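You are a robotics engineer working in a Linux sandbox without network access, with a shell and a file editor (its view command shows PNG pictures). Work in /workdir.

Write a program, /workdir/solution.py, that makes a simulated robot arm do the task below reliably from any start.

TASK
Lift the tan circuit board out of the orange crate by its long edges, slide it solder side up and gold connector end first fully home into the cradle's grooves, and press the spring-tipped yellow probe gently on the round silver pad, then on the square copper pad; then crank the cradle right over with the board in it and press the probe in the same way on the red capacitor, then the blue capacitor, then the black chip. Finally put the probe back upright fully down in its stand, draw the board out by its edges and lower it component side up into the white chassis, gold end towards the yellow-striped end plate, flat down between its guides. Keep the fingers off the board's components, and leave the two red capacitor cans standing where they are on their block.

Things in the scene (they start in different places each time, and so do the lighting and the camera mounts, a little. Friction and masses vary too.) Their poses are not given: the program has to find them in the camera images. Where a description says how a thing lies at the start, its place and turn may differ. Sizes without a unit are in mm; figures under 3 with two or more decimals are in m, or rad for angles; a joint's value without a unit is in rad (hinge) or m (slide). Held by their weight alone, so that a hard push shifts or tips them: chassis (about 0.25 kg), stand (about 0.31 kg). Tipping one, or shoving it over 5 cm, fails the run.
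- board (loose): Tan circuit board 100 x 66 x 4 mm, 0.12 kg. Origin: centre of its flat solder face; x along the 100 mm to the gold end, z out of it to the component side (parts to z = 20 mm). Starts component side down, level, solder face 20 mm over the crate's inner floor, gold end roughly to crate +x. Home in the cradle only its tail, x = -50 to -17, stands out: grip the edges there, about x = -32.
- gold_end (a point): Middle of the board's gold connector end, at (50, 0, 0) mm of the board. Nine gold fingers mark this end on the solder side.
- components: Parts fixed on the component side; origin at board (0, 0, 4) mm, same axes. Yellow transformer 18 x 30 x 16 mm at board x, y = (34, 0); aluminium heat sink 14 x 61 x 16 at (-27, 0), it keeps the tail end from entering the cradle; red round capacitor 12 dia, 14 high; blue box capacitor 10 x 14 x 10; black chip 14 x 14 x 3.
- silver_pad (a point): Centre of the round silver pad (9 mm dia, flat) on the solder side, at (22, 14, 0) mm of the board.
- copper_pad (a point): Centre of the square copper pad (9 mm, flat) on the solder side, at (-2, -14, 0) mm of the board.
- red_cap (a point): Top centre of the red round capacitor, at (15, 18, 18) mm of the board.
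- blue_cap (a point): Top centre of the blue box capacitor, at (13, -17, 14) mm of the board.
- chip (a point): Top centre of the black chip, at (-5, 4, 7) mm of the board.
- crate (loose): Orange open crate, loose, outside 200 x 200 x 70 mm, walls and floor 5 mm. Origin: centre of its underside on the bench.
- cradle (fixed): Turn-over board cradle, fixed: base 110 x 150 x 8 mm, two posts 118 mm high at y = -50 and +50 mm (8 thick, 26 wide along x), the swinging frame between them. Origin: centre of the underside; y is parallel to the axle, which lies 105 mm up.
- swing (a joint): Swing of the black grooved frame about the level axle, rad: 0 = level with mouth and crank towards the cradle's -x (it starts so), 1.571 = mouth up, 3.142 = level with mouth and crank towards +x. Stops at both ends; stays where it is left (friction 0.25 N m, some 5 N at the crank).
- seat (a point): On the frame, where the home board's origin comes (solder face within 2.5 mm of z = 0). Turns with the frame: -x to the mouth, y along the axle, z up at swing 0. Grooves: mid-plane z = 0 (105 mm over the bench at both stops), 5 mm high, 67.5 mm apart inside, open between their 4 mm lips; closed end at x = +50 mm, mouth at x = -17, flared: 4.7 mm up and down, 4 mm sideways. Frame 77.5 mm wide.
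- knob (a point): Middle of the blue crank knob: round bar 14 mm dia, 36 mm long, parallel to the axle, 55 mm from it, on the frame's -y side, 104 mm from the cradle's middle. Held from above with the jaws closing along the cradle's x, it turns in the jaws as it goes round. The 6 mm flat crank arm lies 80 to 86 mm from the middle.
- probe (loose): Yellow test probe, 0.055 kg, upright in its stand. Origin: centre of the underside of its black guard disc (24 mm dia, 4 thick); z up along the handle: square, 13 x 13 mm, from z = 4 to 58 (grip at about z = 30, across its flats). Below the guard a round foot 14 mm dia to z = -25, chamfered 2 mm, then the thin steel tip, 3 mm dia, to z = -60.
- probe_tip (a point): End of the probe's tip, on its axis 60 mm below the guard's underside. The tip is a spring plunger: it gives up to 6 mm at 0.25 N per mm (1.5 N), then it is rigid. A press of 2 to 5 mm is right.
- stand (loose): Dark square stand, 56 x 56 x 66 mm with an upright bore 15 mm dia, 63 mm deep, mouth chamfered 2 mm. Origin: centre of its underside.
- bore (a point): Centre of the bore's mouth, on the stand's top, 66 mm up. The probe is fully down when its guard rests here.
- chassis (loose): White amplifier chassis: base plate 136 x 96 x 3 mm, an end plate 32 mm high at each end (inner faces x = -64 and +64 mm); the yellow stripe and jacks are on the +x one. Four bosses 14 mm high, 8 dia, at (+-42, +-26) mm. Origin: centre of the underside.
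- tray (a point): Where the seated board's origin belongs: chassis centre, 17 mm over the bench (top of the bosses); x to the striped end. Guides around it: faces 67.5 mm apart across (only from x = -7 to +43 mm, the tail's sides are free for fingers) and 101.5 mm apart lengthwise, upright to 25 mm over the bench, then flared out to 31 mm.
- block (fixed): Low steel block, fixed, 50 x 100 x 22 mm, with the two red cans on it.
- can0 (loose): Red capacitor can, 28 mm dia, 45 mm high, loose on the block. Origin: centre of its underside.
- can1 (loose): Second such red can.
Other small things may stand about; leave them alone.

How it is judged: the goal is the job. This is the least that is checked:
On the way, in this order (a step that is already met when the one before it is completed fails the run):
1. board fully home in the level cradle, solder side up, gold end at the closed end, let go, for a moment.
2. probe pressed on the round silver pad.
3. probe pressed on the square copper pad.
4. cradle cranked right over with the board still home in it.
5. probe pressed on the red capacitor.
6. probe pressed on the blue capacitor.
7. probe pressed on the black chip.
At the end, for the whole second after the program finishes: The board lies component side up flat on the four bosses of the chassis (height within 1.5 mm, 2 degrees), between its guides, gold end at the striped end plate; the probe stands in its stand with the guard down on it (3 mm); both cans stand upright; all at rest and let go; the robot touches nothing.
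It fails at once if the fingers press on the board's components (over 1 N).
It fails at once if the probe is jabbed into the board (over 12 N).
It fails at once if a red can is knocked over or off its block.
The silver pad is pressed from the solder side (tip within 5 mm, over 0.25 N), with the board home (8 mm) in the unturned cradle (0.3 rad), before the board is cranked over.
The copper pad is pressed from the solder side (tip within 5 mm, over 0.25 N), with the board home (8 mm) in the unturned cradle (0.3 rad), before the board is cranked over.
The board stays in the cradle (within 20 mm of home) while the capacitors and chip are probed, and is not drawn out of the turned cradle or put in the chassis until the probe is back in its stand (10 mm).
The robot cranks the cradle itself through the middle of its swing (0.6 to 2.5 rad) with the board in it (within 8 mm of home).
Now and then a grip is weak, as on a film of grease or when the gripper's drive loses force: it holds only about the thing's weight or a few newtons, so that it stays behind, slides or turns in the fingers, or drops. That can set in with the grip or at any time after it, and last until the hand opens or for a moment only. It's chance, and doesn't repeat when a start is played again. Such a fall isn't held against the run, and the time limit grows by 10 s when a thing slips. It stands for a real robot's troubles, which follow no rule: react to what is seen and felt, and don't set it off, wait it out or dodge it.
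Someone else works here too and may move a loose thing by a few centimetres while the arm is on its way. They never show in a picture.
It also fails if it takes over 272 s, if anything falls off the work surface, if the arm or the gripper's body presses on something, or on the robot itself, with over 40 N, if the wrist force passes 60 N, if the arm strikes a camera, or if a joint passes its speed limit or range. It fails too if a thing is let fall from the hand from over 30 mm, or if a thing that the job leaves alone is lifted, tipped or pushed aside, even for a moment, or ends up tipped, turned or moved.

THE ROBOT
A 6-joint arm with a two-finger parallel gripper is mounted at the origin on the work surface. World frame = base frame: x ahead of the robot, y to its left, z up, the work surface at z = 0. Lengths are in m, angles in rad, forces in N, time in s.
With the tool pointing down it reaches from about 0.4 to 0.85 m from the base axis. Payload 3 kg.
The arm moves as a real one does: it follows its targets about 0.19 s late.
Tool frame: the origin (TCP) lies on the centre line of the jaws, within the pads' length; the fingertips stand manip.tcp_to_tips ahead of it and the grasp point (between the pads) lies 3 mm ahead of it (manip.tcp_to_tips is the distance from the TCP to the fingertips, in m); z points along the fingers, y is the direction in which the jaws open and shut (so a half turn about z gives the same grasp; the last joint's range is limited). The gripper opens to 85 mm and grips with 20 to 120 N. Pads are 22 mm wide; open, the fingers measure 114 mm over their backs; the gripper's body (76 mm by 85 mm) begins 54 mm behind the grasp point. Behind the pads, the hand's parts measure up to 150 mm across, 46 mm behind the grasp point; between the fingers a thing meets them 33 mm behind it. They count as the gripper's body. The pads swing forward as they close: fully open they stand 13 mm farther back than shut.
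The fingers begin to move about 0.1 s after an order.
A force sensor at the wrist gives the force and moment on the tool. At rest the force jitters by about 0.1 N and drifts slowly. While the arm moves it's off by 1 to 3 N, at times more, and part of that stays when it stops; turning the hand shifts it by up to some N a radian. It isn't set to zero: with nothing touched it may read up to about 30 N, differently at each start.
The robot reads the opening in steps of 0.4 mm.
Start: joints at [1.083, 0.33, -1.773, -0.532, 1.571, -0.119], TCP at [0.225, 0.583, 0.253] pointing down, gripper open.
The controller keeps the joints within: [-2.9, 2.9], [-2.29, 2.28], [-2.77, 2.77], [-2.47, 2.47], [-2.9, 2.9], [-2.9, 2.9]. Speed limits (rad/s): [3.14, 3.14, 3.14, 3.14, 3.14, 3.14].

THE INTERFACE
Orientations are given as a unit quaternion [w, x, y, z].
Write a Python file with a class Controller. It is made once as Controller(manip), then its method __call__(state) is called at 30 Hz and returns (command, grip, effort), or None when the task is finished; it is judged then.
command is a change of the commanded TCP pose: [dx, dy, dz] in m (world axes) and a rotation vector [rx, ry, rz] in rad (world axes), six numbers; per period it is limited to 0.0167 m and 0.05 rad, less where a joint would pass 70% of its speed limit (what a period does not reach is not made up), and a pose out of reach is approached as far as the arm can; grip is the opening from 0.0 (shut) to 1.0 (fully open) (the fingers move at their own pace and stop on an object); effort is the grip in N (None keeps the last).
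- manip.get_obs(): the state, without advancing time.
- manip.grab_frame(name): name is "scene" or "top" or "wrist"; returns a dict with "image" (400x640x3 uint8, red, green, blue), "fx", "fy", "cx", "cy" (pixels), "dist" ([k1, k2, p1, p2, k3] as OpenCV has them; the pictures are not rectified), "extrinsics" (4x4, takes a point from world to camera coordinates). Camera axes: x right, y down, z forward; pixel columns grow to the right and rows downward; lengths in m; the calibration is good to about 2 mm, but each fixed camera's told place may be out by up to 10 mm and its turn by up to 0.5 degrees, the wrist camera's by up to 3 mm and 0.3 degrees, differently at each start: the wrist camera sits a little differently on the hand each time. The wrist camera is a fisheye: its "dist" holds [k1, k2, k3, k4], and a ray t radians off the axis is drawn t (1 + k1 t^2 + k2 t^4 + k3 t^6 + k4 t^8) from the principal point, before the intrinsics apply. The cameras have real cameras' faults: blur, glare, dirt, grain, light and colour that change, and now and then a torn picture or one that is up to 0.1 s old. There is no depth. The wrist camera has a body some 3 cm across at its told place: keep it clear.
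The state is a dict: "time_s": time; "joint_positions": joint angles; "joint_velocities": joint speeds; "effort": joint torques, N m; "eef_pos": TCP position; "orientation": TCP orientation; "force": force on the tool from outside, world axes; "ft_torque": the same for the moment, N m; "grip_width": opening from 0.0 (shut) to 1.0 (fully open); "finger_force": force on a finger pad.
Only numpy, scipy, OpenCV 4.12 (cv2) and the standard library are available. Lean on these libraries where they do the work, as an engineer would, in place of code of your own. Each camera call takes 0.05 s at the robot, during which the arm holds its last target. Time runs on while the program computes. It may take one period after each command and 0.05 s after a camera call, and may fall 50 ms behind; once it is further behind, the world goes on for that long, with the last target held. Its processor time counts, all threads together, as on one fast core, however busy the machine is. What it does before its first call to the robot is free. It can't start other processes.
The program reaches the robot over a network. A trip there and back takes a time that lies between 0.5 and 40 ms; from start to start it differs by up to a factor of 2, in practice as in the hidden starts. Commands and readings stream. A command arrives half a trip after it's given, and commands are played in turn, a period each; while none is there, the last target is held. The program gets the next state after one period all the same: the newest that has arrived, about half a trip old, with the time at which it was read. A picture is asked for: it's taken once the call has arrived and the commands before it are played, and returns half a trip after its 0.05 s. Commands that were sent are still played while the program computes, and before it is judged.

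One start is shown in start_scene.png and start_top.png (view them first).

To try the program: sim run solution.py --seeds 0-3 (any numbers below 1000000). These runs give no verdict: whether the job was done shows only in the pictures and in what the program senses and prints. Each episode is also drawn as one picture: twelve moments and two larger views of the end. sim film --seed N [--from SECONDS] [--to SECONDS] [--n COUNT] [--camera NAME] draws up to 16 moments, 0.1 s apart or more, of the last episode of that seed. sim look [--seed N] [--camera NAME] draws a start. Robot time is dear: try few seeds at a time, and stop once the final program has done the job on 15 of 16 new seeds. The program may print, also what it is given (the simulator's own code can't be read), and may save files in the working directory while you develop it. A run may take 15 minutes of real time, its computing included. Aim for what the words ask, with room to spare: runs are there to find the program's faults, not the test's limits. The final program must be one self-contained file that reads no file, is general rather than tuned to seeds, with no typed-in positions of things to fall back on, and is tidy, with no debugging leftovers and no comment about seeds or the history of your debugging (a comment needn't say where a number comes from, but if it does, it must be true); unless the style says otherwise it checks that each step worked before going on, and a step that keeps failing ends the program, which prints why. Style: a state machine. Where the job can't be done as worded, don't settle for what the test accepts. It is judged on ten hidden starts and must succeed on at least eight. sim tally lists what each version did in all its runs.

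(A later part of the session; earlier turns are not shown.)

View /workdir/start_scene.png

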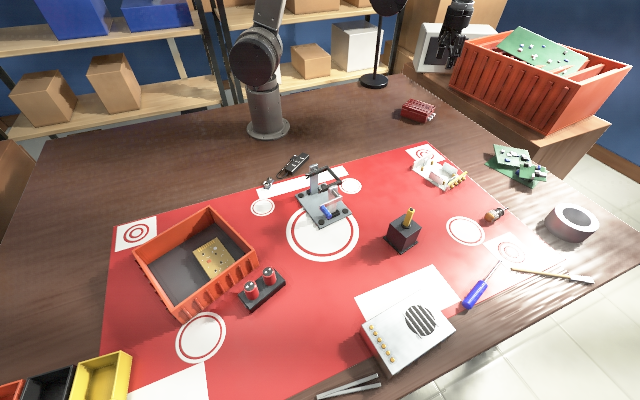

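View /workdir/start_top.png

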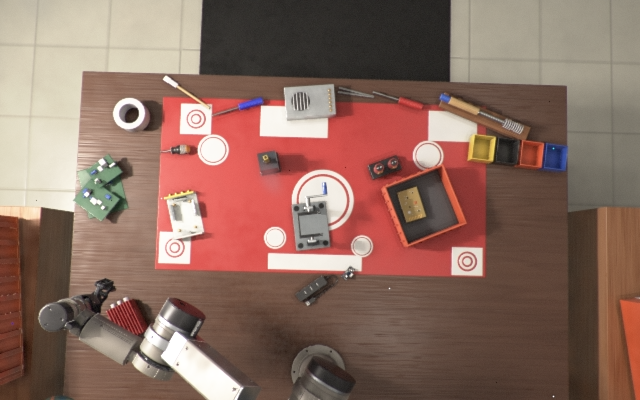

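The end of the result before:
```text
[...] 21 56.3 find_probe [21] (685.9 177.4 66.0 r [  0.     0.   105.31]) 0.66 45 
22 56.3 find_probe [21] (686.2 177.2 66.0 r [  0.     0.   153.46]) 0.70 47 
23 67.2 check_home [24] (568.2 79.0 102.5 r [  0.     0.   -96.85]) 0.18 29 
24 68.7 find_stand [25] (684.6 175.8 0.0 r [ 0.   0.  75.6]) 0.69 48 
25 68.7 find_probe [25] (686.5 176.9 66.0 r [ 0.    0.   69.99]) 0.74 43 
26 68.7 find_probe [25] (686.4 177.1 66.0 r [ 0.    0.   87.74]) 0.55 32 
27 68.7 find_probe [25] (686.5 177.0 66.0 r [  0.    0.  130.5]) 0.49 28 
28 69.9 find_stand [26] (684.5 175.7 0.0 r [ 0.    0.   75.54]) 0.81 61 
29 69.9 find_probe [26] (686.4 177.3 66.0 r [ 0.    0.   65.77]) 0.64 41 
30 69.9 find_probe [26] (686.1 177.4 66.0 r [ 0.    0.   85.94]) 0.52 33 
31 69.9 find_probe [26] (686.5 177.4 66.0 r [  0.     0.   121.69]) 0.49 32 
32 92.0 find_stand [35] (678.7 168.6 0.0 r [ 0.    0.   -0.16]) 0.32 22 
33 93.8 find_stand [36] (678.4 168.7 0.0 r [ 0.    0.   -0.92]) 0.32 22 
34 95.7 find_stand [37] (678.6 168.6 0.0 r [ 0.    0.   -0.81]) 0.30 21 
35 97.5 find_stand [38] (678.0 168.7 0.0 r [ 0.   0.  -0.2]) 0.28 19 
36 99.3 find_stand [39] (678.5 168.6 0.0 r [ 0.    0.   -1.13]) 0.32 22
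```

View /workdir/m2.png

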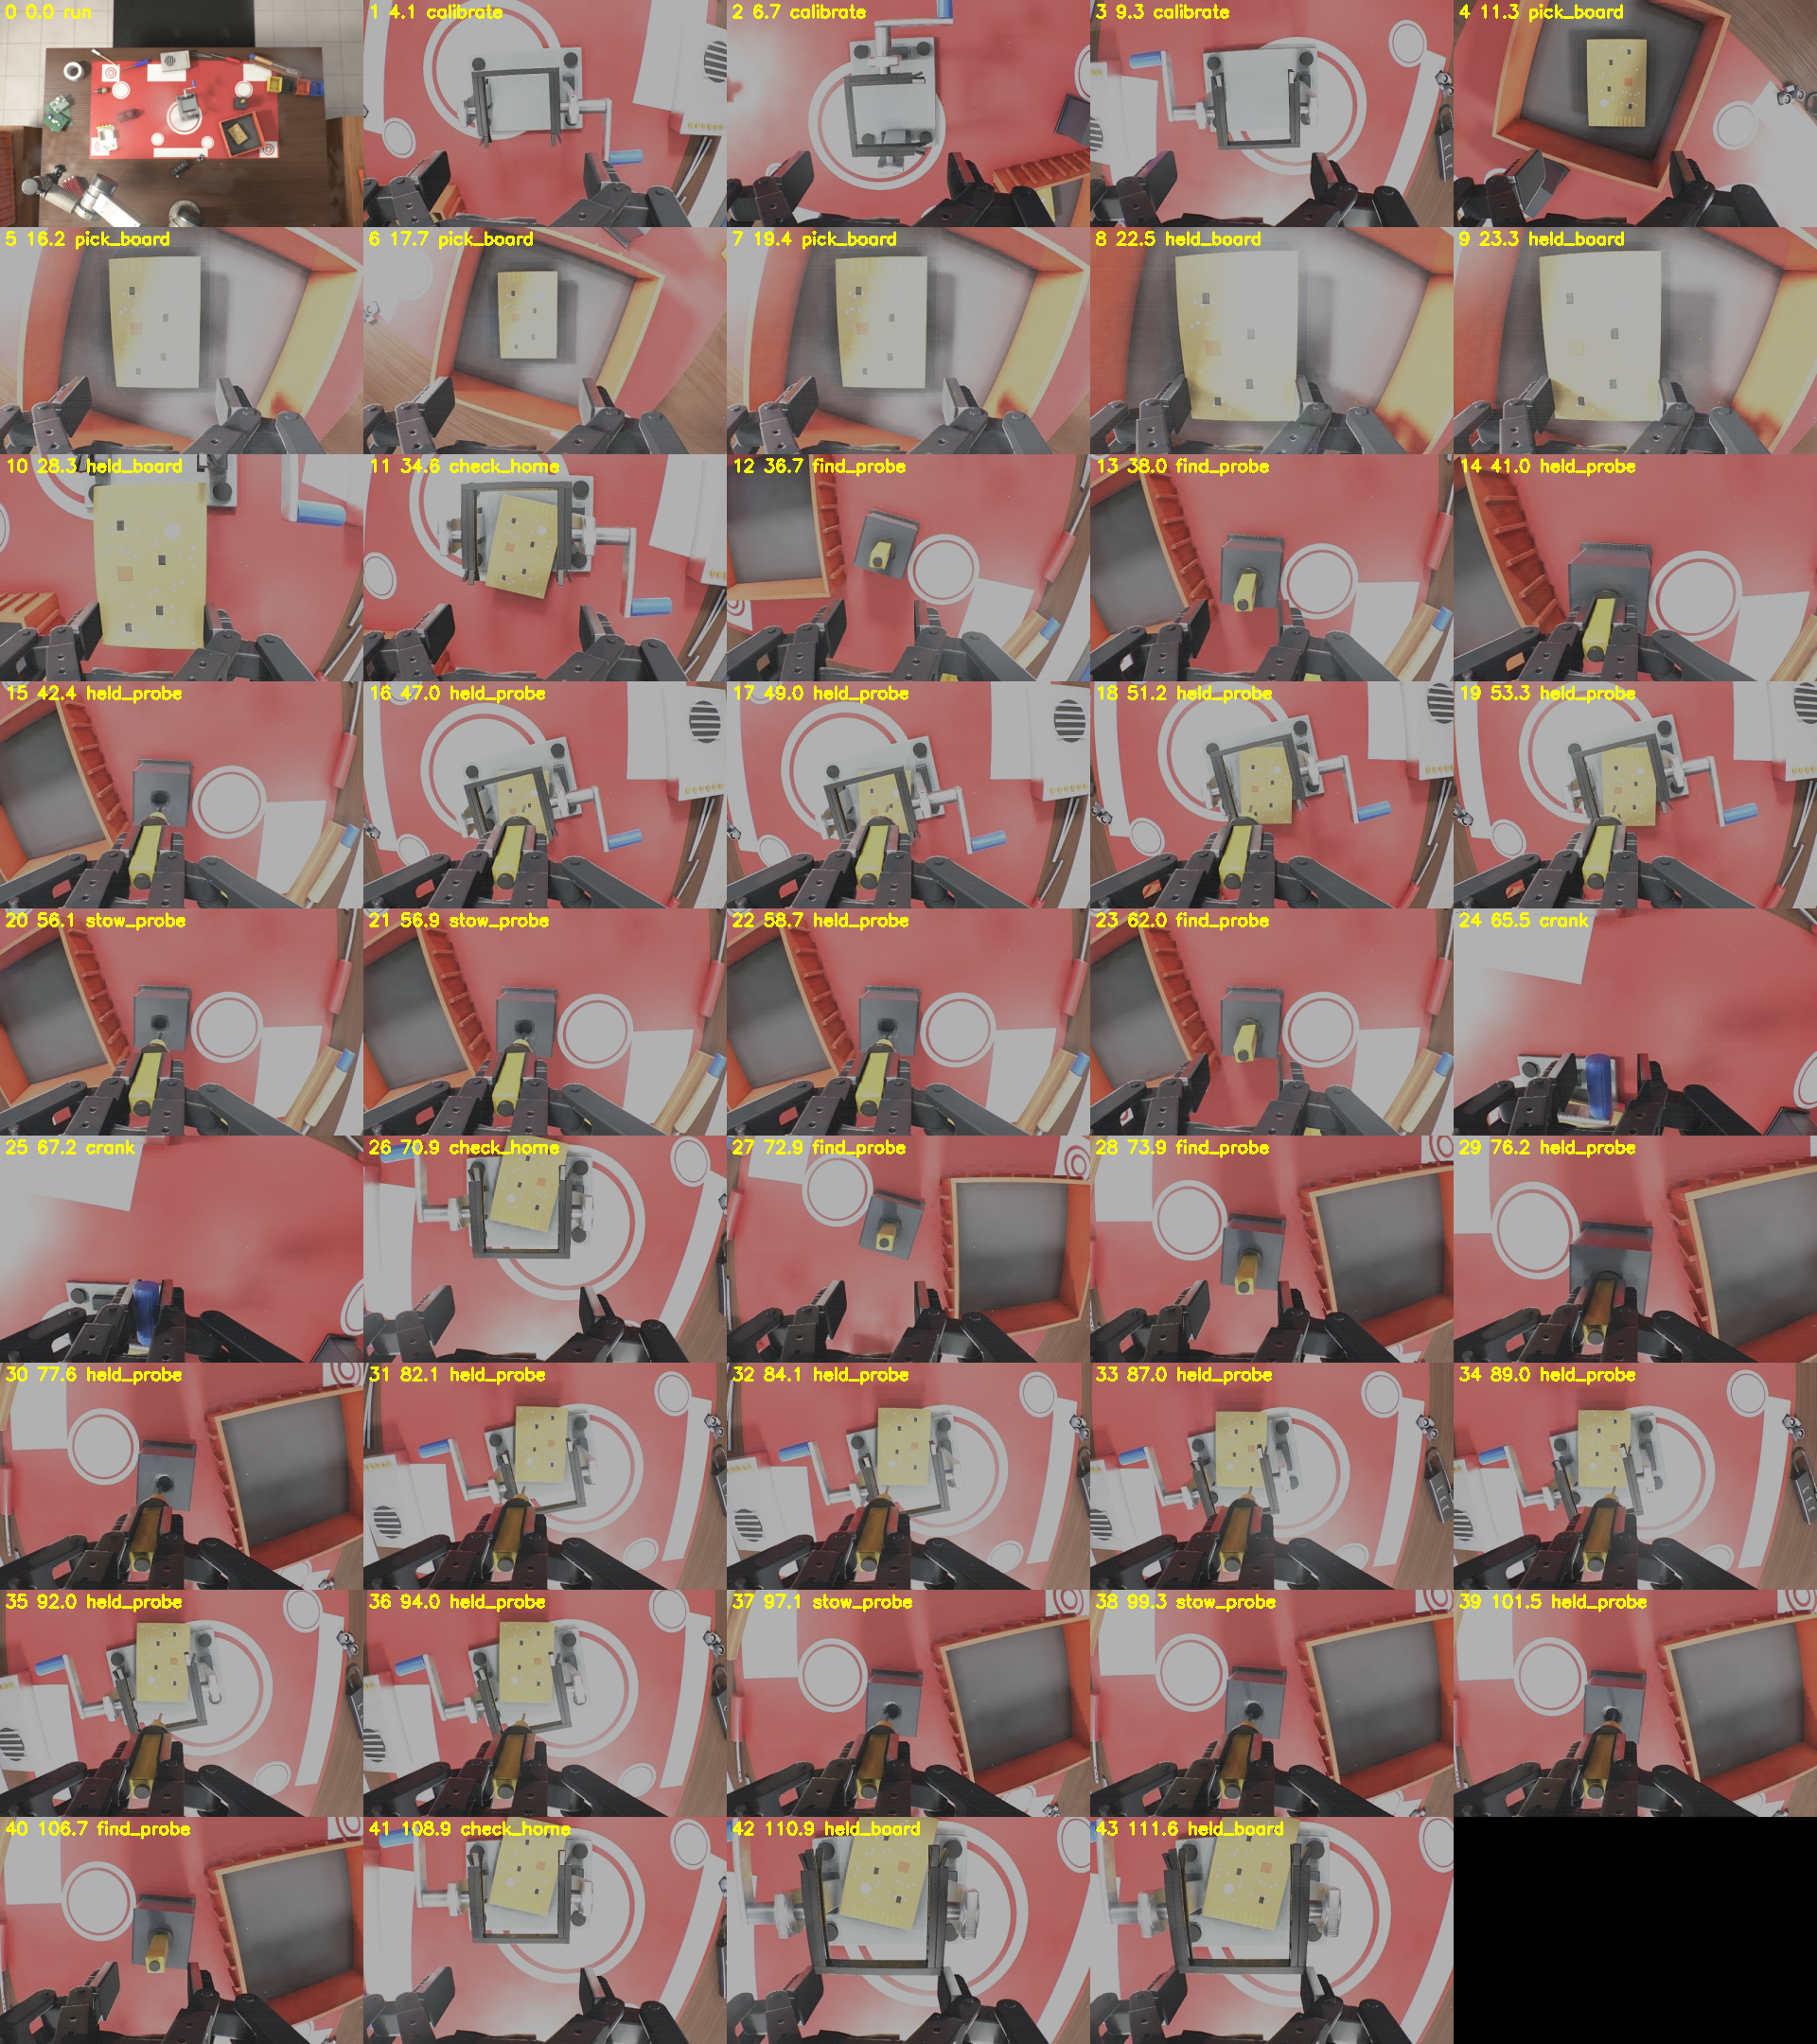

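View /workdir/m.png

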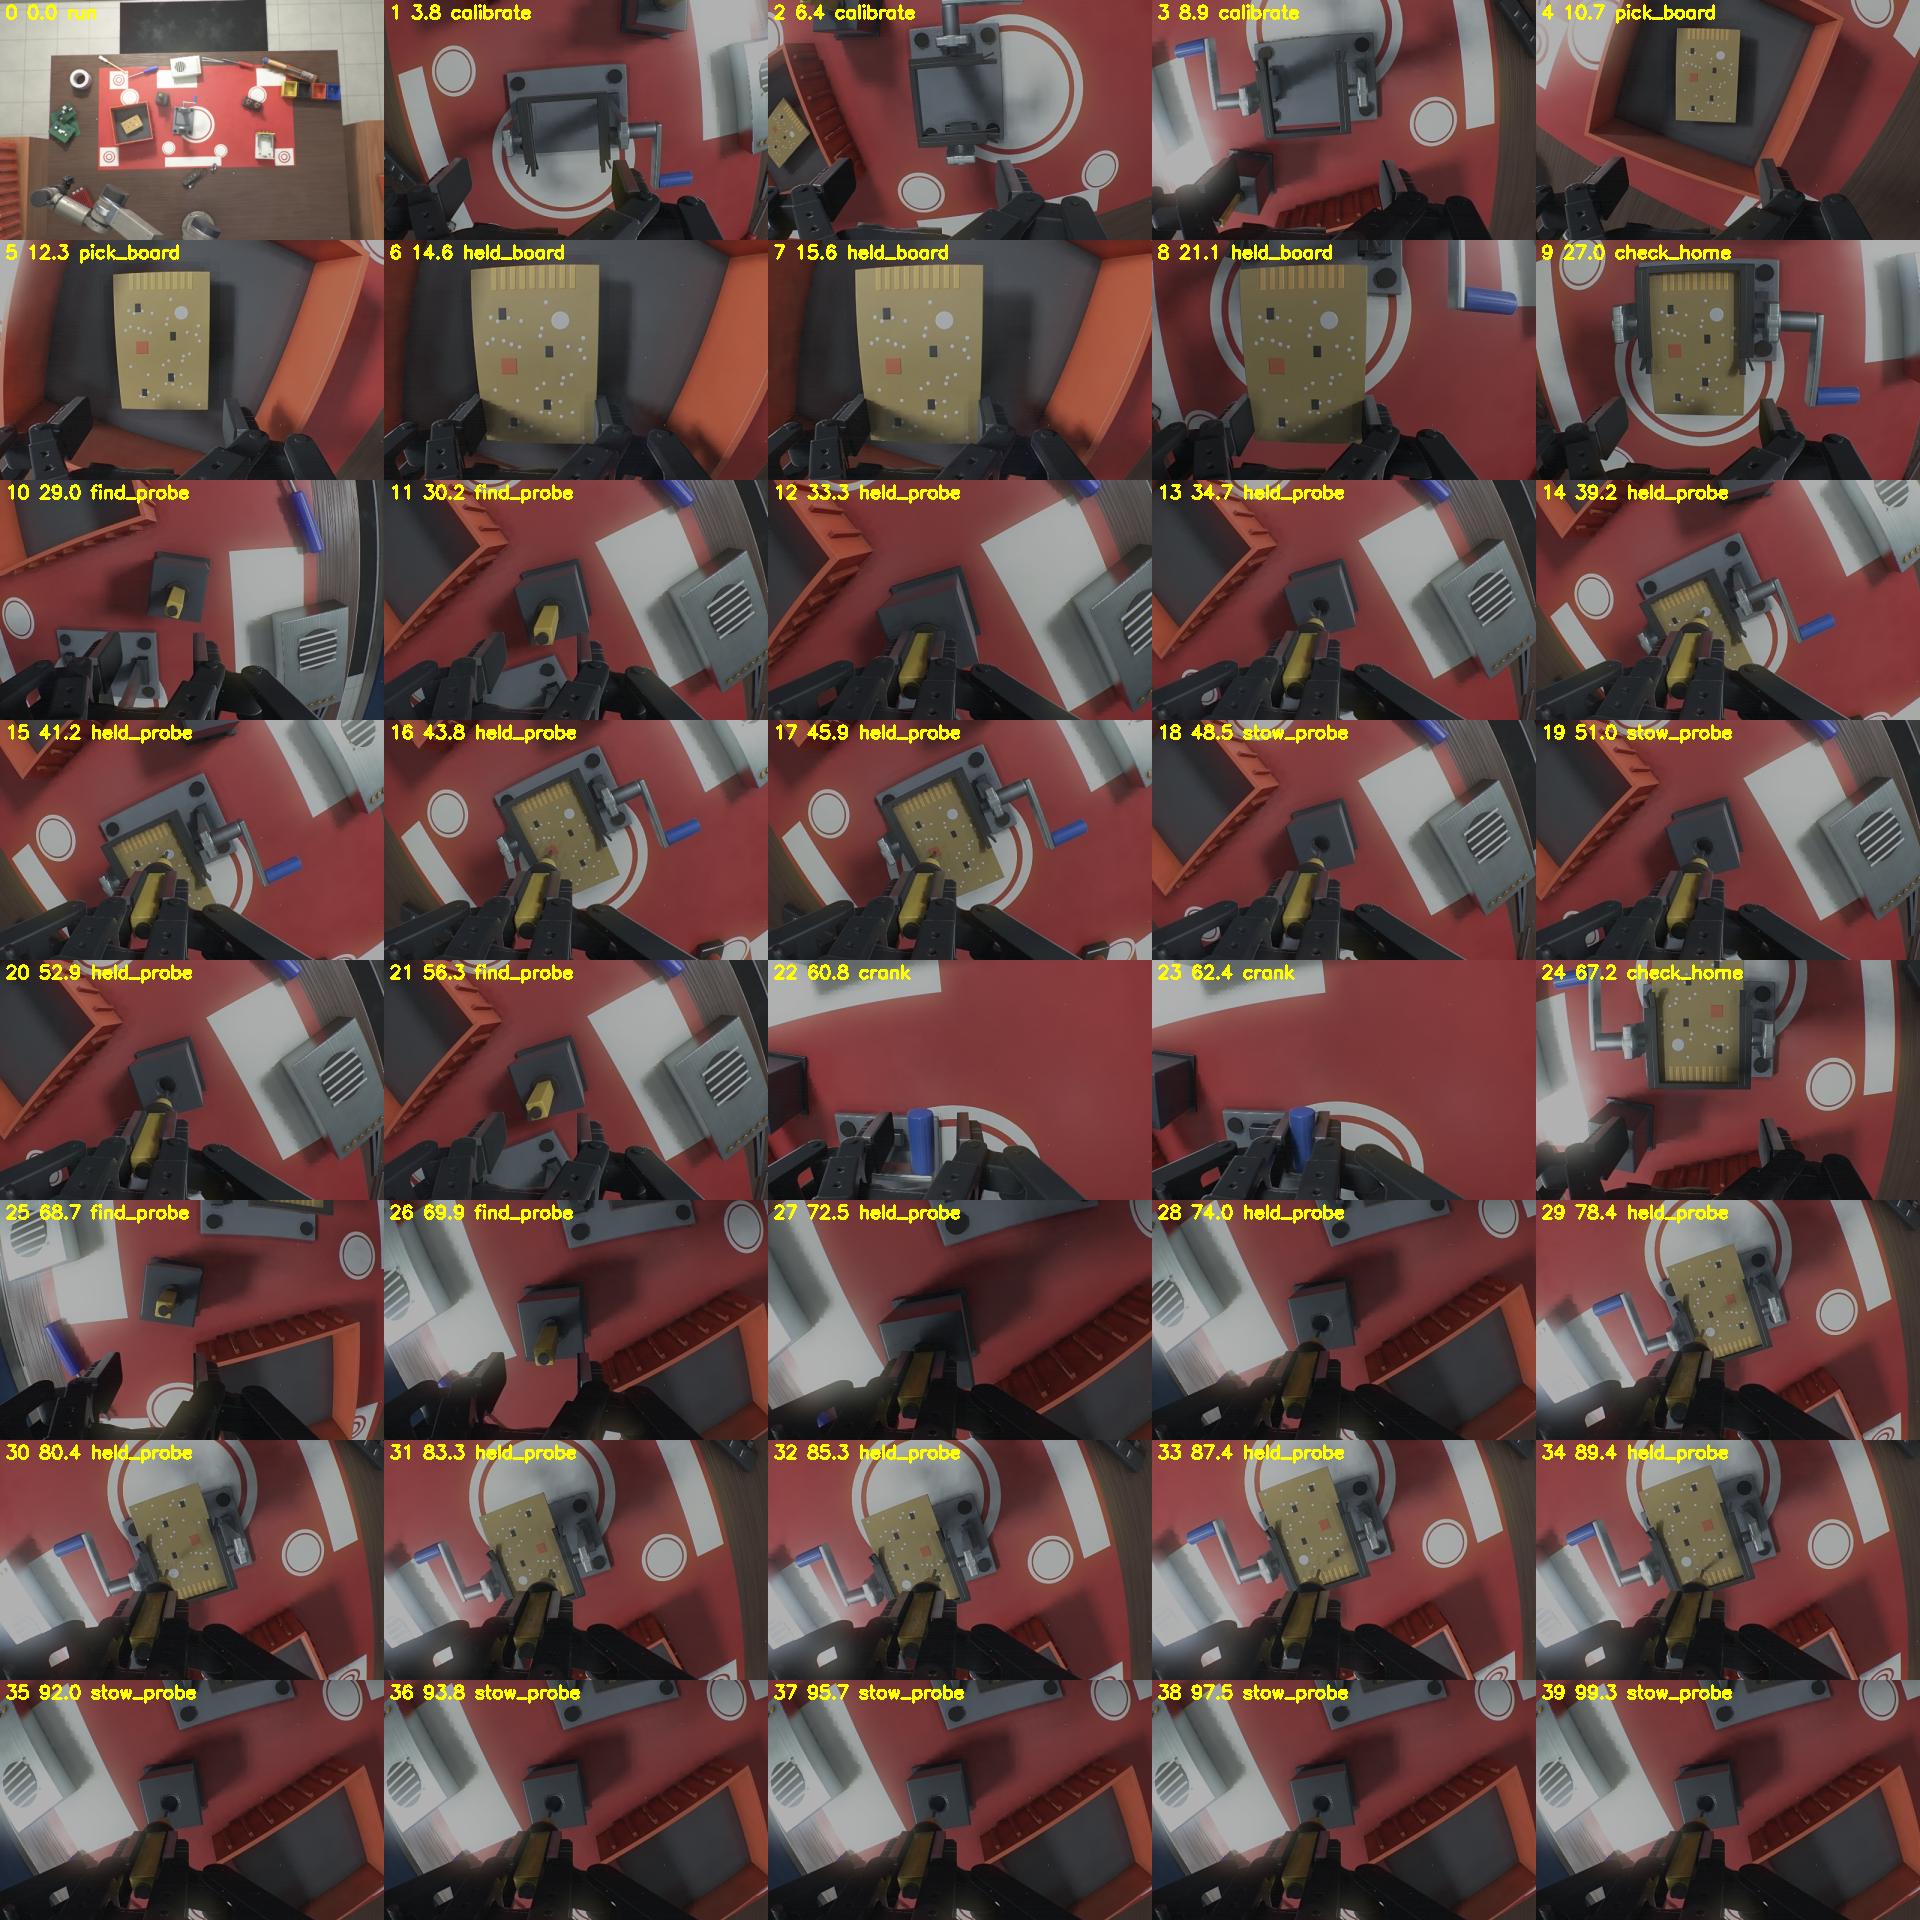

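```bash
cd /workdir; cat > lg.py <<'E'
exec(open('dv.py').read())
fr,calls,log,said=load(sys.argv[1]); a,b,k=map(float,sys.argv[2:5]); C=fr[-1]['cradle']; R=C[:3,:3]
for l in [l for l in log if a<=l[0]<=b][::int(k)]:
    t,H,T,F,Z,M,w,ff,q=l
    print('%.2f'%t,'pos',(inv(C)@H)[:3,3]*1e3,'err',(T[:3,3]-H[:3,3])@R*1e3,'F',(F-Z)@R,'M',np.round(M@R*1000).astype(int),'w %.1f ff %.1f'%(w*1e3,ff))
E
python3 lg.py 8995670514 60.5 65 2; echo; python3 lg.py 8995670514 13.5 26 6; echo;  python3 lg.py 8995240037 21.5 33 6
```

```text
60.51 pos [ -52.92 -103.63  104.68] err [-2.08 -0.37  0.32] F [-0.45  1.2   0.54] M [  94   52 -249] w 40.2 ff 0.0
60.58 pos [ -52.93 -103.63  104.68] err [-2.07 -0.37  0.32] F [-0.5   1.15  0.46] M [ 108   65 -245] w 40.2 ff 0.0
60.64 pos [ -52.92 -103.64  104.68] err [-2.08 -0.36  0.32] F [-0.38  1.09  0.56] M [  92   55 -238] w 40.2 ff 0.0
60.71 pos [ -52.91 -103.63  104.68] err [-2.09 -0.37  0.32] F [-0.36  1.16  0.56] M [ 110   60 -224] w 40.2 ff 0.0
60.77 pos [ -52.91 -103.64  104.69] err [-2.09 -0.36  0.31] F [-0.08 -0.01  0.1 ] M [  91   55 -240] w 40.2 ff 0.0
60.90 pos [ -52.92 -103.64  104.69] err [-2.08 -0.36  0.31] F [ 0.09  0.06 -0.1 ] M [  99   64 -232] w 40.2 ff 0.0
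60.97 pos [ -52.92 -103.65  104.71] err [-2.08 -0.35  0.29] F [ 0.1  -0.07 -0.21] M [  98   59 -247] w 37.6 ff 0.0
61.03 pos [ -52.92 -103.63  104.68] err [-2.08 -0.37  0.32] F [ 0.01 -0.01 -0.15] M [  93   59 -238] w 28.1 ff 0.0
61.10 pos [ -52.91 -103.64  104.69] err [-2.09 -0.36  0.31] F [-0.02  0.13 -0.16] M [  92   47 -244] w 17.9 ff 0.0
61.17 pos [ -53.93 -103.72  104.72] err [-1.07 -0.28  0.28] F [-7.81  4.37  5.  ] M [ 877 1481 -264] w 13.2 ff 25.3
61.23 pos [ -53.93 -103.71  104.71] err [-1.07 -0.29  0.29] F [-7.52  4.44  5.39] M [ 888 1400 -268] w 13.2 ff 25.3
61.30 pos [ -53.93 -103.72  104.73] err [-1.07 -0.28  0.31] F [4.41 0.95 0.66] M [ 872 1365 -270] w 13.2 ff 25.3
61.37 pos [ -53.95 -103.72  104.72] err [-1.05 -0.28  0.61] F [4.31 1.18 0.62] M [ 867 1367 -296] w 13.2 ff 25.3
61.43 pos [ -53.93 -103.72  104.72] err [-1.06 -0.28  1.17] F [4.36 1.05 0.63] M [ 865 1379 -302] w 13.2 ff 25.3
61.50 pos [ -53.93 -103.71  104.71] err [-1.04 -0.29  2.01] F [4.3  1.1  0.65] M [ 863 1373 -302] w 13.2 ff 25.3
61.57 pos [ -53.94 -103.71  104.7 ] err [-0.99 -0.29  3.12] F [4.28 1.06 0.51] M [ 867 1365 -277] w 13.2 ff 25.3
61.63 pos [ -53.93 -103.72  104.72] err [-0.91 -0.28  4.44] F [4.34 1.07 0.59] M [ 872 1363 -282] w 13.2 ff 25.3
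61.70 pos [ -53.94 -103.72  104.86] err [-0.76 -0.28  5.86] F [ 4.12  0.57 -8.25] M [ 790 1370 -263] w 13.2 ff 24.5
61.77 pos [ -53.92 -103.76  105.44] err [-0.56 -0.24  7.08] F [  4.33   4.27 -11.37] M [1471 1446 -272] w 13.2 ff 24.2
61.83 pos [ -53.95 -103.64  106.41] err [-0.22 -0.36  8.12] F [  3.74  -6.56 -13.63] M [-401 1705 -273] w 13.2 ff 24.0
61.90 pos [ -53.95 -103.57  107.81] err [ 0.21 -0.43  8.91] F [  5.52 -11.8  -13.5 ] M [-1422  1564  -286] w 13.2 ff 23.9
61.97 pos [ -53.91 -103.47  109.46] err [ 0.74 -0.53  9.62] F [  7.   -17.71 -14.85] M [-2429  1198  -249] w 13.2 ff 23.7
62.03 pos [ -53.86 -103.35  111.32] err [ 1.42 -0.65 10.28] F [ 10.83 -25.35 -14.44] M [-3662   543  -228] w 13.2 ff 23.6
62.10 pos [ -53.66 -103.14  113.28] err [-0.11 -0.11 -0.99] F [ 11.23 -30.7  -15.  ] M [-4717   351  -226] w 13.2 ff 23.4
62.17 pos [ -53.5  -103.04  114.57] err [-0.28 -0.21 -2.29] F [ 13.43 -29.03 -12.53] M [-4345    91  -253] w 13.2 ff 23.5
62.23 pos [ -53.5  -103.04  114.58] err [-0.27 -0.21 -2.29] F [ 13.26 -29.06 -12.26] M [-4377   107  -255] w 13.2 ff 23.6
62.30 pos [ -53.49 -103.11  114.65] err [-0.28 -0.14 -2.36] F [ 13.86 -22.52 -15.3 ] M [-3285     6  -256] w 13.2 ff 23.3
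62.37 pos [ -53.45 -103.21  114.77] err [-0.33 -0.04 -2.48] F [ 14.66 -12.13 -15.85] M [-1394   -83  -234] w 13.2 ff 23.3
62.49 pos [ -53.38 -103.31  114.83] err [-0.05 -0.13 -3.21] F [ 13.37  -1.96 -12.81] M [ 351  100 -206] w 13.2 ff 23.5
62.56 pos [ -53.35 -103.42  114.52] err [ 0.23  0.05 -3.57] F [11.3   6.37 -4.93] M [1826  407 -192] w 13.2 ff 24.3
62.62 pos [ -53.38 -103.43  114.06] err [ 0.51  0.22 -3.78] F [ 9.6   6.93 -3.82] M [1900  670 -205] w 13.2 ff 24.4
62.69 pos [ -53.44 -103.46  113.57] err [ 0.8   0.45 -3.96] F [ 9.2   9.31 -2.21] M [2345  629 -190] w 13.2 ff 24.5
62.76 pos [ -53.47 -103.5   113.07] err [ 1.06  0.77 -4.12] F [ 8.73 13.59 -1.23] M [3083  621 -177] w 13.2 ff 24.7
62.83 pos [ -53.54 -103.48  112.56] err [ 1.35  1.08 -4.28] F [ 9.35 11.04 -0.15] M [2618  439 -184] w 13.2 ff 24.8
62.89 pos [ -53.55 -103.47  112.16] err [ 1.58  1.35 -4.54] F [ 7.88 10.46  1.46] M [2554  665 -168] w 13.2 ff 24.9
62.96 pos [ -53.56 -103.46  111.8 ] err [ 1.77  1.58 -4.85] F [6.52 9.16 2.87] M [2343  810 -190] w 13.2 ff 25.0
63.02 pos [ -53.58 -103.45  111.43] err [ 1.94  1.77 -5.15] F [5.63 7.9  3.6 ] M [2090  953 -180] w 13.2 ff 25.1
63.09 pos [ -53.6  -103.46  111.07] err [ 2.07  1.93 -5.45] F [4.31 4.78 3.46] M [1604 1158 -225] w 13.2 ff 25.2
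63.16 pos [ -53.63 -103.46  110.67] err [ 2.19  2.02 -5.72] F [3.47 2.92 3.46] M [1270 1358 -246] w 13.2 ff 25.2
63.23 pos [ -53.65 -103.45  110.21] err [ 2.26  2.05 -5.92] F [2.19 1.19 3.37] M [ 978 1582 -274] w 13.2 ff 25.3
63.29 pos [ -53.67 -103.46  109.7 ] err [ 2.3   2.06 -6.08] F [ 1.09 -0.12  3.49] M [ 757 1794 -289] w 13.2 ff 25.3
63.36 pos [ -53.68 -103.45  109.12] err [ 2.31  2.05 -6.17] F [-0.43 -0.52  3.41] M [ 628 2001 -295] w 13.2 ff 25.4
63.42 pos [ -53.71 -103.45  108.51] err [ 2.34  2.04 -6.22] F [-1.54 -0.73  3.22] M [ 532 2210 -275] w 13.2 ff 25.4
63.49 pos [ -53.73 -103.45  107.88] err [ 2.33  2.04 -6.26] F [-2.62 -1.11  3.05] M [ 480 2395 -264] w 13.2 ff 25.4
63.56 pos [ -53.74 -103.45  107.2 ] err [ 2.28  2.01 -6.25] F [-3.26 -1.7   2.88] M [ 423 2539 -274] w 13.2 ff 25.5
63.62 pos [ -53.79 -103.44  106.52] err [ 2.29  1.98 -6.24] F [-1.39 -1.27  3.3 ] M [ 444 2199 -258] w 13.2 ff 25.5
63.69 pos [ -53.8  -103.45  105.85] err [ 2.28  1.96 -5.57] F [-1.8  -1.54  3.01] M [ 436 2305 -261] w 13.2 ff 25.5
63.76 pos [ -53.8  -103.44  105.18] err [ 2.25  1.92 -4.9 ] F [-2.21 -1.88  2.84] M [ 407 2354 -266] w 13.2 ff 25.5
63.83 pos [ -53.8  -103.45  104.74] err [ 2.21  1.9  -4.45] F [-1.78 -1.99  2.45] M [ 401 2347 -273] w 13.2 ff 25.6
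63.89 pos [ -53.8  -103.49  104.6 ] err [ 2.18  1.96 -4.32] F [-1.91  3.26  7.04] M [1311 2353 -262] w 13.2 ff 26.0
63.96 pos [ -53.8  -103.51  104.57] err [ 2.16  2.02 -4.29] F [-1.81  5.32  8.58] M [1649 2338 -254] w 13.2 ff 26.1
64.03 pos [ -53.8  -103.52  104.54] err [ 2.16  2.02 -4.26] F [-1.7   6.03  9.15] M [1808 2333 -245] w 13.2 ff 26.2
64.09 pos [ -53.54 -103.45  104.37] err [ 1.9   1.95 -4.09] F [12.89 -3.83 -4.51] M [  78    8 -228] w 15.7 ff 0.0
64.16 pos [ -53.45 -103.31  103.88] err [ 1.81  1.81 -3.59] F [12.12 -2.82 -4.66] M [  94   66 -239] w 25.2 ff 0.0
64.22 pos [ -53.46 -103.05  103.27] err [ 1.82  1.55 -2.98] F [12.06 -3.25 -4.44] M [ 109   58 -231] w 35.1 ff 0.0
64.29 pos [ -53.46 -102.43  102.29] err [ 1.82  0.94 -2.  ] F [12.03 -3.16 -4.71] M [  96   58 -225] w 39.8 ff 0.0
64.36 pos [ -53.45 -102.21  101.78] err [ 1.81  0.71 -1.5 ] F [12.53 -3.04 -4.62] M [  99   55 -237] w 39.8 ff 0.0
64.42 pos [ -53.36 -102.1   101.46] err [ 1.72  0.6  -0.45] F [11.74 -3.06 -4.36] M [  89   83 -223] w 39.8 ff 0.0
64.49 pos [ -52.7  -101.97  101.27] err [1.06 0.47 4.98] F [12.35 -3.39 -4.71] M [  99   60 -232] w 39.8 ff 0.0
64.56 pos [ -52.18 -101.91  101.26] err [ 0.54  0.41 14.04] F [11.86 -3.43 -4.74] M [ 100   45 -242] w 42.4 ff 0.0
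64.62 pos [ -51.83 -101.78  101.3 ] err [ 0.19  0.29 25.31] F [12.19 -3.77 -5.56] M [  84   32 -232] w 51.9 ff 0.0
64.69 pos [ -51.64 -100.45  103.8 ] err [-0.   -1.04 34.88] F [12.56 -4.17 -5.65] M [  89   62 -228] w 61.7 ff 0.0
64.76 pos [-51.47 -98.93 110.33] err [-0.17 -2.56 39.66] F [11.74 -3.83 -5.45] M [ 100   45 -229] w 70.9 ff 0.0
64.83 pos [-51.39 -98.03 119.25] err [-0.25 -3.46 39.77] F [13.92 -2.53 -2.59] M [  84   51 -235] w 79.3 ff 0.0
64.89 pos [-51.35 -98.25 129.97] err [-0.29 -3.25 34.3 ] F [12.25 -4.1  -3.56] M [  87   56 -230] w 80.0 ff 0.0
64.96 pos [-51.32 -98.49 140.24] err [-0.18 -2.9  24.76] F [11.73 -3.23 -4.64] M [  87   51 -232] w 80.0 ff 0.0

13.52 pos [300.89  61.47  30.24] err [ 0.44 -0.75 -0.  ] F [-0.02  0.02 -0.05] M [  2 -34 -23] w 80.0 ff 0.0
13.72 pos [301.29  60.91  30.56] err [ 0.05 -0.18 -0.33] F [-0.2   0.23 -0.34] M [ 11 -25 -25] w 80.0 ff 0.0
13.92 pos [301.42  60.72  30.69] err [-0.08  0.01 -0.46] F [ 0.03  0.1  -0.21] M [ 20 -32 -34] w 80.0 ff 0.0
14.12 pos [301.47  60.64  30.44] err [-0.13  0.09 -0.2 ] F [-0.08 -0.03 -0.34] M [ 17 -35 -37] w 80.0 ff 0.0
14.32 pos [301.47  60.61  30.38] err [-0.13  0.11 -0.14] F [ 0.    0.16 -0.26] M [ 14 -41 -26] w 77.4 ff 0.0
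14.52 pos [301.85  60.06  31.01] err [-0.51  0.66 -0.78] F [-0.11  0.27  5.38] M [157  67 -33] w 63.9 ff 53.8
14.78 pos [301.85  60.07  31.01] err [-0.51  0.66  7.97] F [-0.16  0.1   5.23] M [149  51 -44] w 63.9 ff 53.8
14.97 pos [302.06  59.75  36.17] err [-0.72  0.97  9.06] F [-0.35  0.14 -1.29] M [ 66 -68 -34] w 63.9 ff 55.1
15.18 pos [302.44  58.45  45.11] err [-1.1   2.28  0.12] F [-0.3   0.15 -1.56] M [ 36 -67 -26] w 63.9 ff 55.1
15.38 pos [301.71  59.4   45.73] err [-0.37  1.33 -0.49] F [-0.43 -0.32 -1.6 ] M [ 57 -54 -22] w 63.9 ff 55.1
15.57 pos [301.36  59.92  45.58] err [-0.02  0.81 -0.35] F [-0.09  0.14 -1.48] M [ 36 -67 -20] w 63.9 ff 55.1
15.83 pos [301.12  60.25  46.44] err [ 0.22  0.47 19.07] F [-0.28  0.02 -2.32] M [ 52 -59 -42] w 63.9 ff 55.1
16.03 pos [301.18  60.19  65.96] err [ 0.16  0.53 44.16] F [-0.51  0.49 -2.19] M [ 31 -86 -27] w 63.9 ff 55.1
16.23 pos [299.64  62.47 104.1 ] err [ 1.7  -1.74 50.63] F [ 1.02  0.74 -1.92] M [ 36 -49 -21] w 63.9 ff 55.1
16.43 pos [299.32  62.96 145.86] err [ 2.02 -2.23 29.14] F [ 0.37  0.03 -0.76] M [ 37 -74 -32] w 63.9 ff 55.2
16.63 pos [299.62  62.5  168.49] err [-4.45 -5.11  6.51] F [ 0.08  0.03 -1.03] M [ 43 -84 -25] w 63.9 ff 55.2
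16.83 pos [295.45  58.24 173.97] err [-17.66  -9.8    1.03] F [ 0.96 -0.2  -2.68] M [  77 -100  -40] w 63.9 ff 55.2
17.03 pos [280.32  47.87 176.96] err [-29.49 -12.01  -1.96] F [ 0.37 -0.13 -1.19] M [ 67 -90 -55] w 63.9 ff 55.2
17.23 pos [253.85  36.46 175.8 ] err [-37.9  -14.66  -0.8 ] F [-0.53 -0.35 -2.66] M [ 95 -55 -97] w 63.9 ff 55.2
17.43 pos [219.83  22.51 175.82] err [-44.85 -14.18  -0.82] F [-0.82  0.57 -2.27] M [ 113  -38 -134] w 63.9 ff 55.2
17.63 pos [179.56   8.92 175.82] err [-49.58 -11.84  -0.82] F [-1.48  0.84 -1.5 ] M [ 114    0 -192] w 63.9 ff 55.2
17.83 pos [135.04  -2.6  175.82] err [-51.9   -8.21  -0.82] F [ 0.08 -0.49 -1.5 ] M [ 132   51 -218] w 63.9 ff 55.2
18.03 pos [ 88.49 -10.87 175.82] err [-51.75  -4.    -0.82] F [ 0.66 -0.83 -1.53] M [ 136   97 -253] w 63.9 ff 55.2
18.23 pos [ 42.17 -15.36 175.83] err [-49.16   0.08  -0.83] F [-0.34 -0.43 -0.16] M [ 108  161 -267] w 63.9 ff 55.2
18.43 pos [ -1.68 -16.18 175.82] err [-44.35   3.36  -0.82] F [-1.1  -2.15 -0.23] M [ 116  199 -246] w 63.9 ff 55.2
18.63 pos [-41.02 -14.07 175.83] err [-37.53   5.41  -0.83] F [-1.54 -1.37 -1.78] M [  68  214 -235] w 63.9 ff 55.2
18.83 pos [-74.03 -10.15 175.83] err [-28.98   5.91  -0.83] F [-0.34 -1.17 -0.5 ] M [  55  248 -212] w 63.9 ff 55.2
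19.03 pos [-99.11  -5.84 175.84] err [-18.83   4.86  -0.84] F [-0.54 -0.85 -0.81] M [  41  256 -172] w 63.9 ff 55.2
19.23 pos [-114.79   -2.51  175.83] err [-7.27  2.51 -1.62] F [-1.47 -2.89 -1.32] M [  20  265 -137] w 63.9 ff 55.2
19.43 pos [-120.5    -1.67  175.83] err [ -1.56   1.67 -28.71] F [-0.65 -1.8   0.35] M [  29  237 -149] w 63.9 ff 55.2
19.63 pos [-121.46   -1.94  153.06] err [ -0.59   1.94 -36.99] F [-1.47 -1.36 -0.61] M [  34  230 -133] w 63.9 ff 55.2
19.83 pos [-121.59   -1.77  125.37] err [ -0.47   1.77 -12.31] F [-0.8  -2.79 -1.7 ] M [  22  250 -138] w 63.9 ff 55.2
20.03 pos [-121.59   -1.01  116.25] err [-0.47  1.01 -3.2 ] F [-0.64 -1.38 -1.51] M [  17  231 -145] w 63.9 ff 55.2
20.23 pos [-121.61   -0.5   114.07] err [-0.45  0.5  -1.01] F [-0.16 -1.81 -1.26] M [  30  245 -141] w 63.9 ff 55.2
20.43 pos [-121.61   -0.31  113.48] err [-0.45  0.31 -0.42] F [-0.39 -1.85 -1.61] M [  15  241 -156] w 63.9 ff 55.2
20.63 pos [-121.61   -0.23  113.3 ] err [-0.44  0.23 -0.24] F [-0.68 -1.84 -1.33] M [  22  236 -141] w 63.9 ff 55.2
20.83 pos [-121.64   -0.2   113.23] err [-0.42  0.2  -0.17] F [-0.86 -1.84 -1.21] M [  23  244 -158] w 63.9 ff 55.2
21.03 pos [-122.12    0.01  113.04] err [ 0.06 -0.01  0.01] F [-0.66 -1.85 -1.37] M [  17  248 -140] w 63.9 ff 55.2
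21.29 pos [-122.26    0.05  113.01] err [ 4.33 -0.05  0.05] F [-0.01 -0.15  0.03] M [  34  230 -138] w 63.9 ff 55.2
21.49 pos [-122.09    0.06  112.99] err [ 9.1  -0.06  0.06] F [-0.62  0.12 -0.37] M [  14  272 -149] w 63.9 ff 55.2
21.69 pos [-115.77    0.12  112.94] err [ 7.73 -0.12  0.11] F [ 0.11 -0.14  0.64] M [   7  226 -139] w 63.9 ff 55.2
21.89 pos [-109.28    0.26  112.86] err [ 6.2  -0.26  0.2 ] F [-0.76  0.56  0.1 ] M [  12  244 -128] w 63.9 ff 55.2
22.09 pos [-103.78    0.47  112.72] err [ 5.65 -0.47  0.33] F [ 0.22 -0.38  0.09] M [  24  226 -138] w 63.9 ff 55.2
22.29 pos [-98.71   0.71 112.56] err [ 5.52 -0.71  0.5 ] F [ 0.02 -0.27  0.17] M [  16  233 -137] w 63.9 ff 55.2
22.49 pos [-93.74   1.   112.37] err [ 5.5  -1.    0.69] F [-0.68  0.15  0.79] M [   6  229 -155] w 63.9 ff 55.2
22.69 pos [-88.77   1.35 112.13] err [ 5.49 -1.35  0.92] F [-0.84 -0.39  1.19] M [  -1  228 -143] w 63.9 ff 55.2
22.89 pos [-83.91   0.1  113.15] err [ 5.57 -0.1  -0.1 ] F [ 0.27 -0.52 -0.05] M [  13  235 -147] w 63.9 ff 55.2
23.09 pos [-78.96  -0.08 113.24] err [ 5.58  0.09 -0.18] F [ 0.58  0.53 -0.83] M [  64  227 -126] w 63.9 ff 55.2
23.29 pos [-74.01  -0.05 113.16] err [ 5.58  0.06 -0.1 ] F [-0.12 -0.04  0.53] M [  16  242 -144] w 63.9 ff 55.2
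23.49 pos [-69.06   0.01 113.07] err [ 5.58 -0.   -0.01] F [-0.89 -0.2  -0.57] M [  28  240 -137] w 63.9 ff 55.2
23.69 pos [-64.12   0.04 113.04] err [ 5.58 -0.03  0.01] F [ 0.08 -0.12 -0.16] M [  19  240 -138] w 63.9 ff 55.2
23.89 pos [-59.17   0.06 113.02] err [ 3.11 -0.04  0.04] F [ 0.01 -0.16 -0.05] M [   4  230 -158] w 63.9 ff 55.2
24.09 pos [-56.65   0.07 113.01] err [ 0.59 -0.06  0.05] F [ 0.07  0.12 -0.11] M [  14  231 -146] w 63.9 ff 55.2
24.29 pos [-56.14   0.07 113.01] err [ 1.67 -0.06  0.05] F [-0.2  -0.13  0.14] M [   4  247 -135] w 63.9 ff 55.2
24.49 pos [-54.83   0.07 113.01] err [ 1.95 -0.06  0.05] F [ 0.1  -0.34 -0.19] M [  24  245 -143] w 63.9 ff 55.2
24.69 pos [-53.27   0.06 113.02] err [ 1.97 -0.05  0.04] F [ 0.14 -0.07 -0.25] M [   9  231 -139] w 63.9 ff 55.2
24.89 pos [-51.67   0.07 113.01] err [ 1.97 -0.05  0.04] F [-0.17 -0.07 -0.12] M [   3  238 -141] w 63.9 ff 55.2
25.09 pos [-50.09   0.07 113.01] err [ 1.97 -0.05  0.04] F [-0.04 -0.43  0.23] M [  18  231 -126] w 63.9 ff 55.2
25.29 pos [-49.22   0.02 113.02] err [ 2.16 -0.    0.04] F [-6.57  0.03  0.35] M [  43 1434   30] w 63.9 ff 55.2
25.49 pos [-49.2    0.02 112.97] err [ 0.01 -0.    0.04] F [-6.12  0.4   0.19] M [  99 1313   42] w 63.9 ff 55.2
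25.69 pos [-49.24   0.03 112.97] err [ 0.05 -0.02  0.04] F [-4.17  0.43  0.31] M [ 92 963   3] w 63.9 ff 55.2
25.89 pos [-49.15   0.01 112.99] err [-0.04 -0.    0.02] F [0.14 0.   1.39] M [  15  192 -131] w 80.0 ff 0.0

21.51 pos [-247.04  239.63   30.32] err [-0.34  0.78 -0.09] F [ 0.18 -0.05  0.24] M [-447 -208 -146] w 80.0 ff 0.0
21.71 pos [-247.04  239.62   30.33] err [-0.17  0.39 -0.05] F [ 0.13 -0.09  0.18] M [-444 -202 -130] w 80.0 ff 0.0
21.91 pos [-247.03  239.62   30.33] err [-0.35  0.79 -0.09] F [ 0.12 -0.12  0.28] M [-438 -191 -127] w 80.0 ff 0.0
22.11 pos [-247.04  239.63   30.33] err [-0.34  0.78 -0.09] F [-0.01 -0.04 -0.06] M [-442 -193 -138] w 80.0 ff 0.0
22.31 pos [-247.22  239.52   30.58] err [-0.16  0.89 -0.34] F [ 4.5   4.99 31.34] M [  417 -1157   -51] w 64.3 ff 49.7
22.57 pos [-247.41  239.39   30.82] err [0.03 1.02 1.3 ] F [ 1.06  0.77 13.22] M [-227 -634 -127] w 63.9 ff 51.7
22.77 pos [-247.7   239.21   32.11] err [ 0.32  1.19 12.61] F [-0.14  0.13 -1.3 ] M [-417 -192 -134] w 63.9 ff 55.1
22.97 pos [-249.09  239.69   42.41] err [1.71 0.72 2.83] F [ 0.07  0.87 -1.35] M [-421 -177 -126] w 63.9 ff 55.1
23.17 pos [-248.31  240.71   44.93] err [ 0.93 -0.3   0.31] F [ 0.02  0.17 -1.43] M [-401 -175 -127] w 63.9 ff 55.1
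23.43 pos [-247.89  241.07   45.18] err [ 0.51 -0.67  2.61] F [-0.06 -0.06 -1.31] M [-408 -181 -125] w 63.9 ff 55.1
23.63 pos [-247.67  241.25   49.61] err [ 0.29 -0.84 29.27] F [ 0.24 -0.74 -2.67] M [-408 -184 -135] w 63.9 ff 55.1
23.83 pos [-247.73  241.22   77.48] err [ 0.35 -0.82 48.71] F [-0.54 -1.99 -1.47] M [-425 -167 -137] w 63.9 ff 55.1
24.03 pos [-244.76  243.1   118.37] err [-2.62 -2.7  47.01] F [ 0.82  1.88 -2.61] M [-393 -138 -132] w 63.6 ff 55.5
24.23 pos [-244.79  243.06  156.19] err [-2.14 -4.63 18.81] F [ 0.25 -1.55 -0.5 ] M [-426 -168 -140] w 63.6 ff 55.0
24.43 pos [-246.61  241.32  170.5 ] err [  6.51 -29.09   4.5 ] F [-1.33  1.83 -0.61] M [-332 -115 -147] w 63.6 ff 55.0
24.63 pos [-242.43  216.32  177.7 ] err [ 18.74 -51.75  -2.7 ] F [ 0.42  0.47 -1.43] M [-383 -185 -145] w 63.6 ff 55.0
24.83 pos [-227.51  171.39  178.3 ] err [ 30.59 -63.73  -3.3 ] F [ 0.99 -0.08 -3.16] M [-465 -172 -166] w 63.6 ff 55.0
25.03 pos [-202.62  116.15  178.57] err [ 38.88 -62.12  -3.57] F [-0.39 -0.14 -4.4 ] M [-556 -248 -178] w 63.6 ff 55.0
25.23 pos [-170.95   62.94  178.73] err [ 36.99 -47.94  -3.73] F [-3.2  -0.59 -0.08] M [-613 -315 -185] w 63.6 ff 55.0
25.43 pos [-141.42   23.16  178.78] err [ 20.35 -23.16  -3.78] F [ 1.5   1.46 -2.34] M [-666 -392 -162] w 63.6 ff 55.0
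25.63 pos [-126.34    5.54  176.55] err [  5.28  -5.54 -23.43] F [ 0.25  1.35 -0.2 ] M [-673 -386 -186] w 63.6 ff 55.0
25.83 pos [-124.31   -0.52  157.33] err [  3.24   0.52 -38.04] F [-0.14  0.86  0.44] M [-650 -377 -173] w 63.6 ff 55.1
26.03 pos [-123.96   -0.89  127.2 ] err [  2.9    0.89 -14.38] F [-0.56  1.79 -1.7 ] M [-632 -369 -165] w 63.6 ff 55.1
26.23 pos [-122.68   -0.06  115.71] err [ 1.61  0.06 -2.89] F [ 0.45  1.77 -1.54] M [-611 -379 -162] w 63.6 ff 55.1
26.43 pos [-121.81    0.37  113.56] err [ 0.74 -0.37 -0.74] F [ 0.11  1.65 -1.37] M [-606 -385 -151] w 63.6 ff 55.1
26.63 pos [-121.51    0.57  113.  ] err [ 0.44 -0.57 -0.17] F [ 0.63  1.69 -1.38] M [-620 -378 -169] w 63.6 ff 55.1
26.83 pos [-121.43    0.66  112.82] err [ 0.36 -0.66  0.  ] F [ 0.45  1.77 -1.26] M [-620 -361 -168] w 63.6 ff 55.1
27.03 pos [-121.37    0.68  112.73] err [ 0.3  -0.68  0.09] F [ 0.21  1.7  -1.05] M [-616 -369 -166] w 63.6 ff 55.1
27.23 pos [-120.96    0.59  112.35] err [-0.11 -0.59  0.47] F [ 0.56  1.54 -1.47] M [-629 -373 -153] w 63.6 ff 55.1
27.43 pos [-120.87    0.58  112.27] err [-0.2  -0.58  0.55] F [ 0.46  1.42 -1.3 ] M [-626 -378 -158] w 63.6 ff 55.1
27.63 pos [-120.82    0.56  112.26] err [-0.24 -0.56  0.56] F [ 0.58  1.45 -1.31] M [-615 -373 -169] w 63.6 ff 55.1
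27.83 pos [-120.58    0.41  112.26] err [-0.48 -0.41  0.57] F [ 0.56  1.71 -1.35] M [-617 -367 -161] w 63.6 ff 55.1
28.03 pos [-121.18   -0.54  113.3 ] err [ 0.11  0.54 -0.48] F [ 0.57  1.33 -0.9 ] M [-621 -381 -179] w 63.6 ff 55.1
28.23 pos [-121.3    -1.22  113.9 ] err [ 0.23  1.22 -1.08] F [ 0.57  1.73 -1.51] M [-610 -369 -152] w 63.6 ff 55.1
28.50 pos [-121.39   -1.38  114.08] err [ 4.45  1.38 -1.25] F [-0.34  0.06  0.03] M [-623 -366 -167] w 63.6 ff 55.1
28.70 pos [-118.49   -2.75  114.09] err [ 6.5   2.75 -1.27] F [-0.18 -0.27  0.63] M [-623 -378 -153] w 63.6 ff 55.1
28.90 pos [-112.42   -0.79  110.44] err [5.38 0.79 2.38] F [-0.34  0.27 -0.61] M [-603 -365 -164] w 63.6 ff 55.1
29.10 pos [-107.59   -0.97  112.36] err [5.5  0.96 0.45] F [-0.9  -0.74 -1.79] M [-550  -32 -194] w 63.6 ff 55.6
29.30 pos [-102.71   -0.97  113.15] err [ 5.56  0.96 -0.5 ] F [-1.85  0.53 -3.21] M [-509  201 -224] w 63.6 ff 55.9
29.50 pos [-97.82  -0.99 113.31] err [ 5.62  0.98 -0.89] F [-1.53  0.1  -4.81] M [-475  370 -237] w 63.6 ff 56.3
29.70 pos [-92.85  -1.01 113.17] err [ 5.61  1.   -1.16] F [-3.05 -0.59 -6.91] M [-455  534 -247] w 63.6 ff 56.6
29.90 pos [-87.9   -1.01 112.8 ] err [ 5.6   0.98 -1.27] F [-3.29 -0.61 -8.17] M [-410  669 -278] w 63.6 ff 56.9
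30.10 pos [-82.94  -1.02 112.33] err [ 5.6   0.98 -1.38] F [-4.49  0.3  -8.11] M [-368  827 -294] w 63.6 ff 57.2
30.30 pos [-77.99  -1.11 111.87] err [ 5.59  1.05 -1.53] F [-4.27 -0.74 -8.98] M [-367  794 -297] w 63.6 ff 57.2
30.50 pos [-73.01  -1.22 111.37] err [ 5.57  1.13 -1.66] F [-3.85 -0.49 -8.76] M [-383  705 -274] w 63.6 ff 57.2
30.70 pos [-68.04  -1.26 110.76] err [ 5.55  1.16 -1.66] F [-3.48 -0.07 -8.43] M [-420  625 -283] w 63.6 ff 57.2
30.90 pos [-63.09  -1.27 110.16] err [ 5.55  1.16 -1.64] F [-3.94 -0.32 -8.31] M [-416  545 -283] w 63.6 ff 57.2
31.10 pos [-58.13  -1.3  109.57] err [ 3.06  1.16 -1.63] F [-3.83 -0.41 -7.97] M [-439  477 -286] w 63.6 ff 57.1
31.30 pos [-55.62  -1.35 109.18] err [ 0.56  1.18 -1.82] F [-3.33 -0.43 -8.45] M [-380  445 -264] w 63.6 ff 57.2
31.50 pos [-55.24  -1.51 109.3 ] err [ 1.76  1.35 -2.52] F [-3.59  0.42 -8.21] M [-276  460 -249] w 63.6 ff 57.1
31.70 pos [-54.    -1.69 109.22] err [ 2.11  1.51 -3.01] F [-3.52 -0.53 -8.23] M [-426  437 -276] w 63.6 ff 57.2
31.90 pos [-52.46  -1.77 108.97] err [ 2.15  1.56 -3.35] F [-3.8  -0.38 -8.47] M [-426  442 -277] w 63.6 ff 57.2
32.10 pos [-51.05  -1.85 108.79] err [ 2.34  1.6  -3.74] F [-3.59 -0.66 -8.19] M [-470  386 -275] w 63.6 ff 57.2
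32.30 pos [-49.3   -2.07 107.67] err [ 2.17  1.8  -2.89] F [-0.71 -0.5  -1.  ] M [-598 -298 -178] w 63.6 ff 57.6
32.50 pos [-47.58  -1.75 106.51] err [ 1.51  1.48 -1.73] F [ 0.34 -0.27  0.35] M [-626 -376 -165] w 63.6 ff 57.6
32.70 pos [-46.58  -1.51 106.01] err [ 0.51  1.24 -1.23] F [-0.3  -0.25  0.36] M [-620 -373 -170] w 63.6 ff 57.6
32.90 pos [-46.47  -1.42 105.86] err [ 0.4   1.15 -1.09] F [-0.24 -0.01  0.35] M [-615 -381 -148] w 63.6 ff 57.6
```

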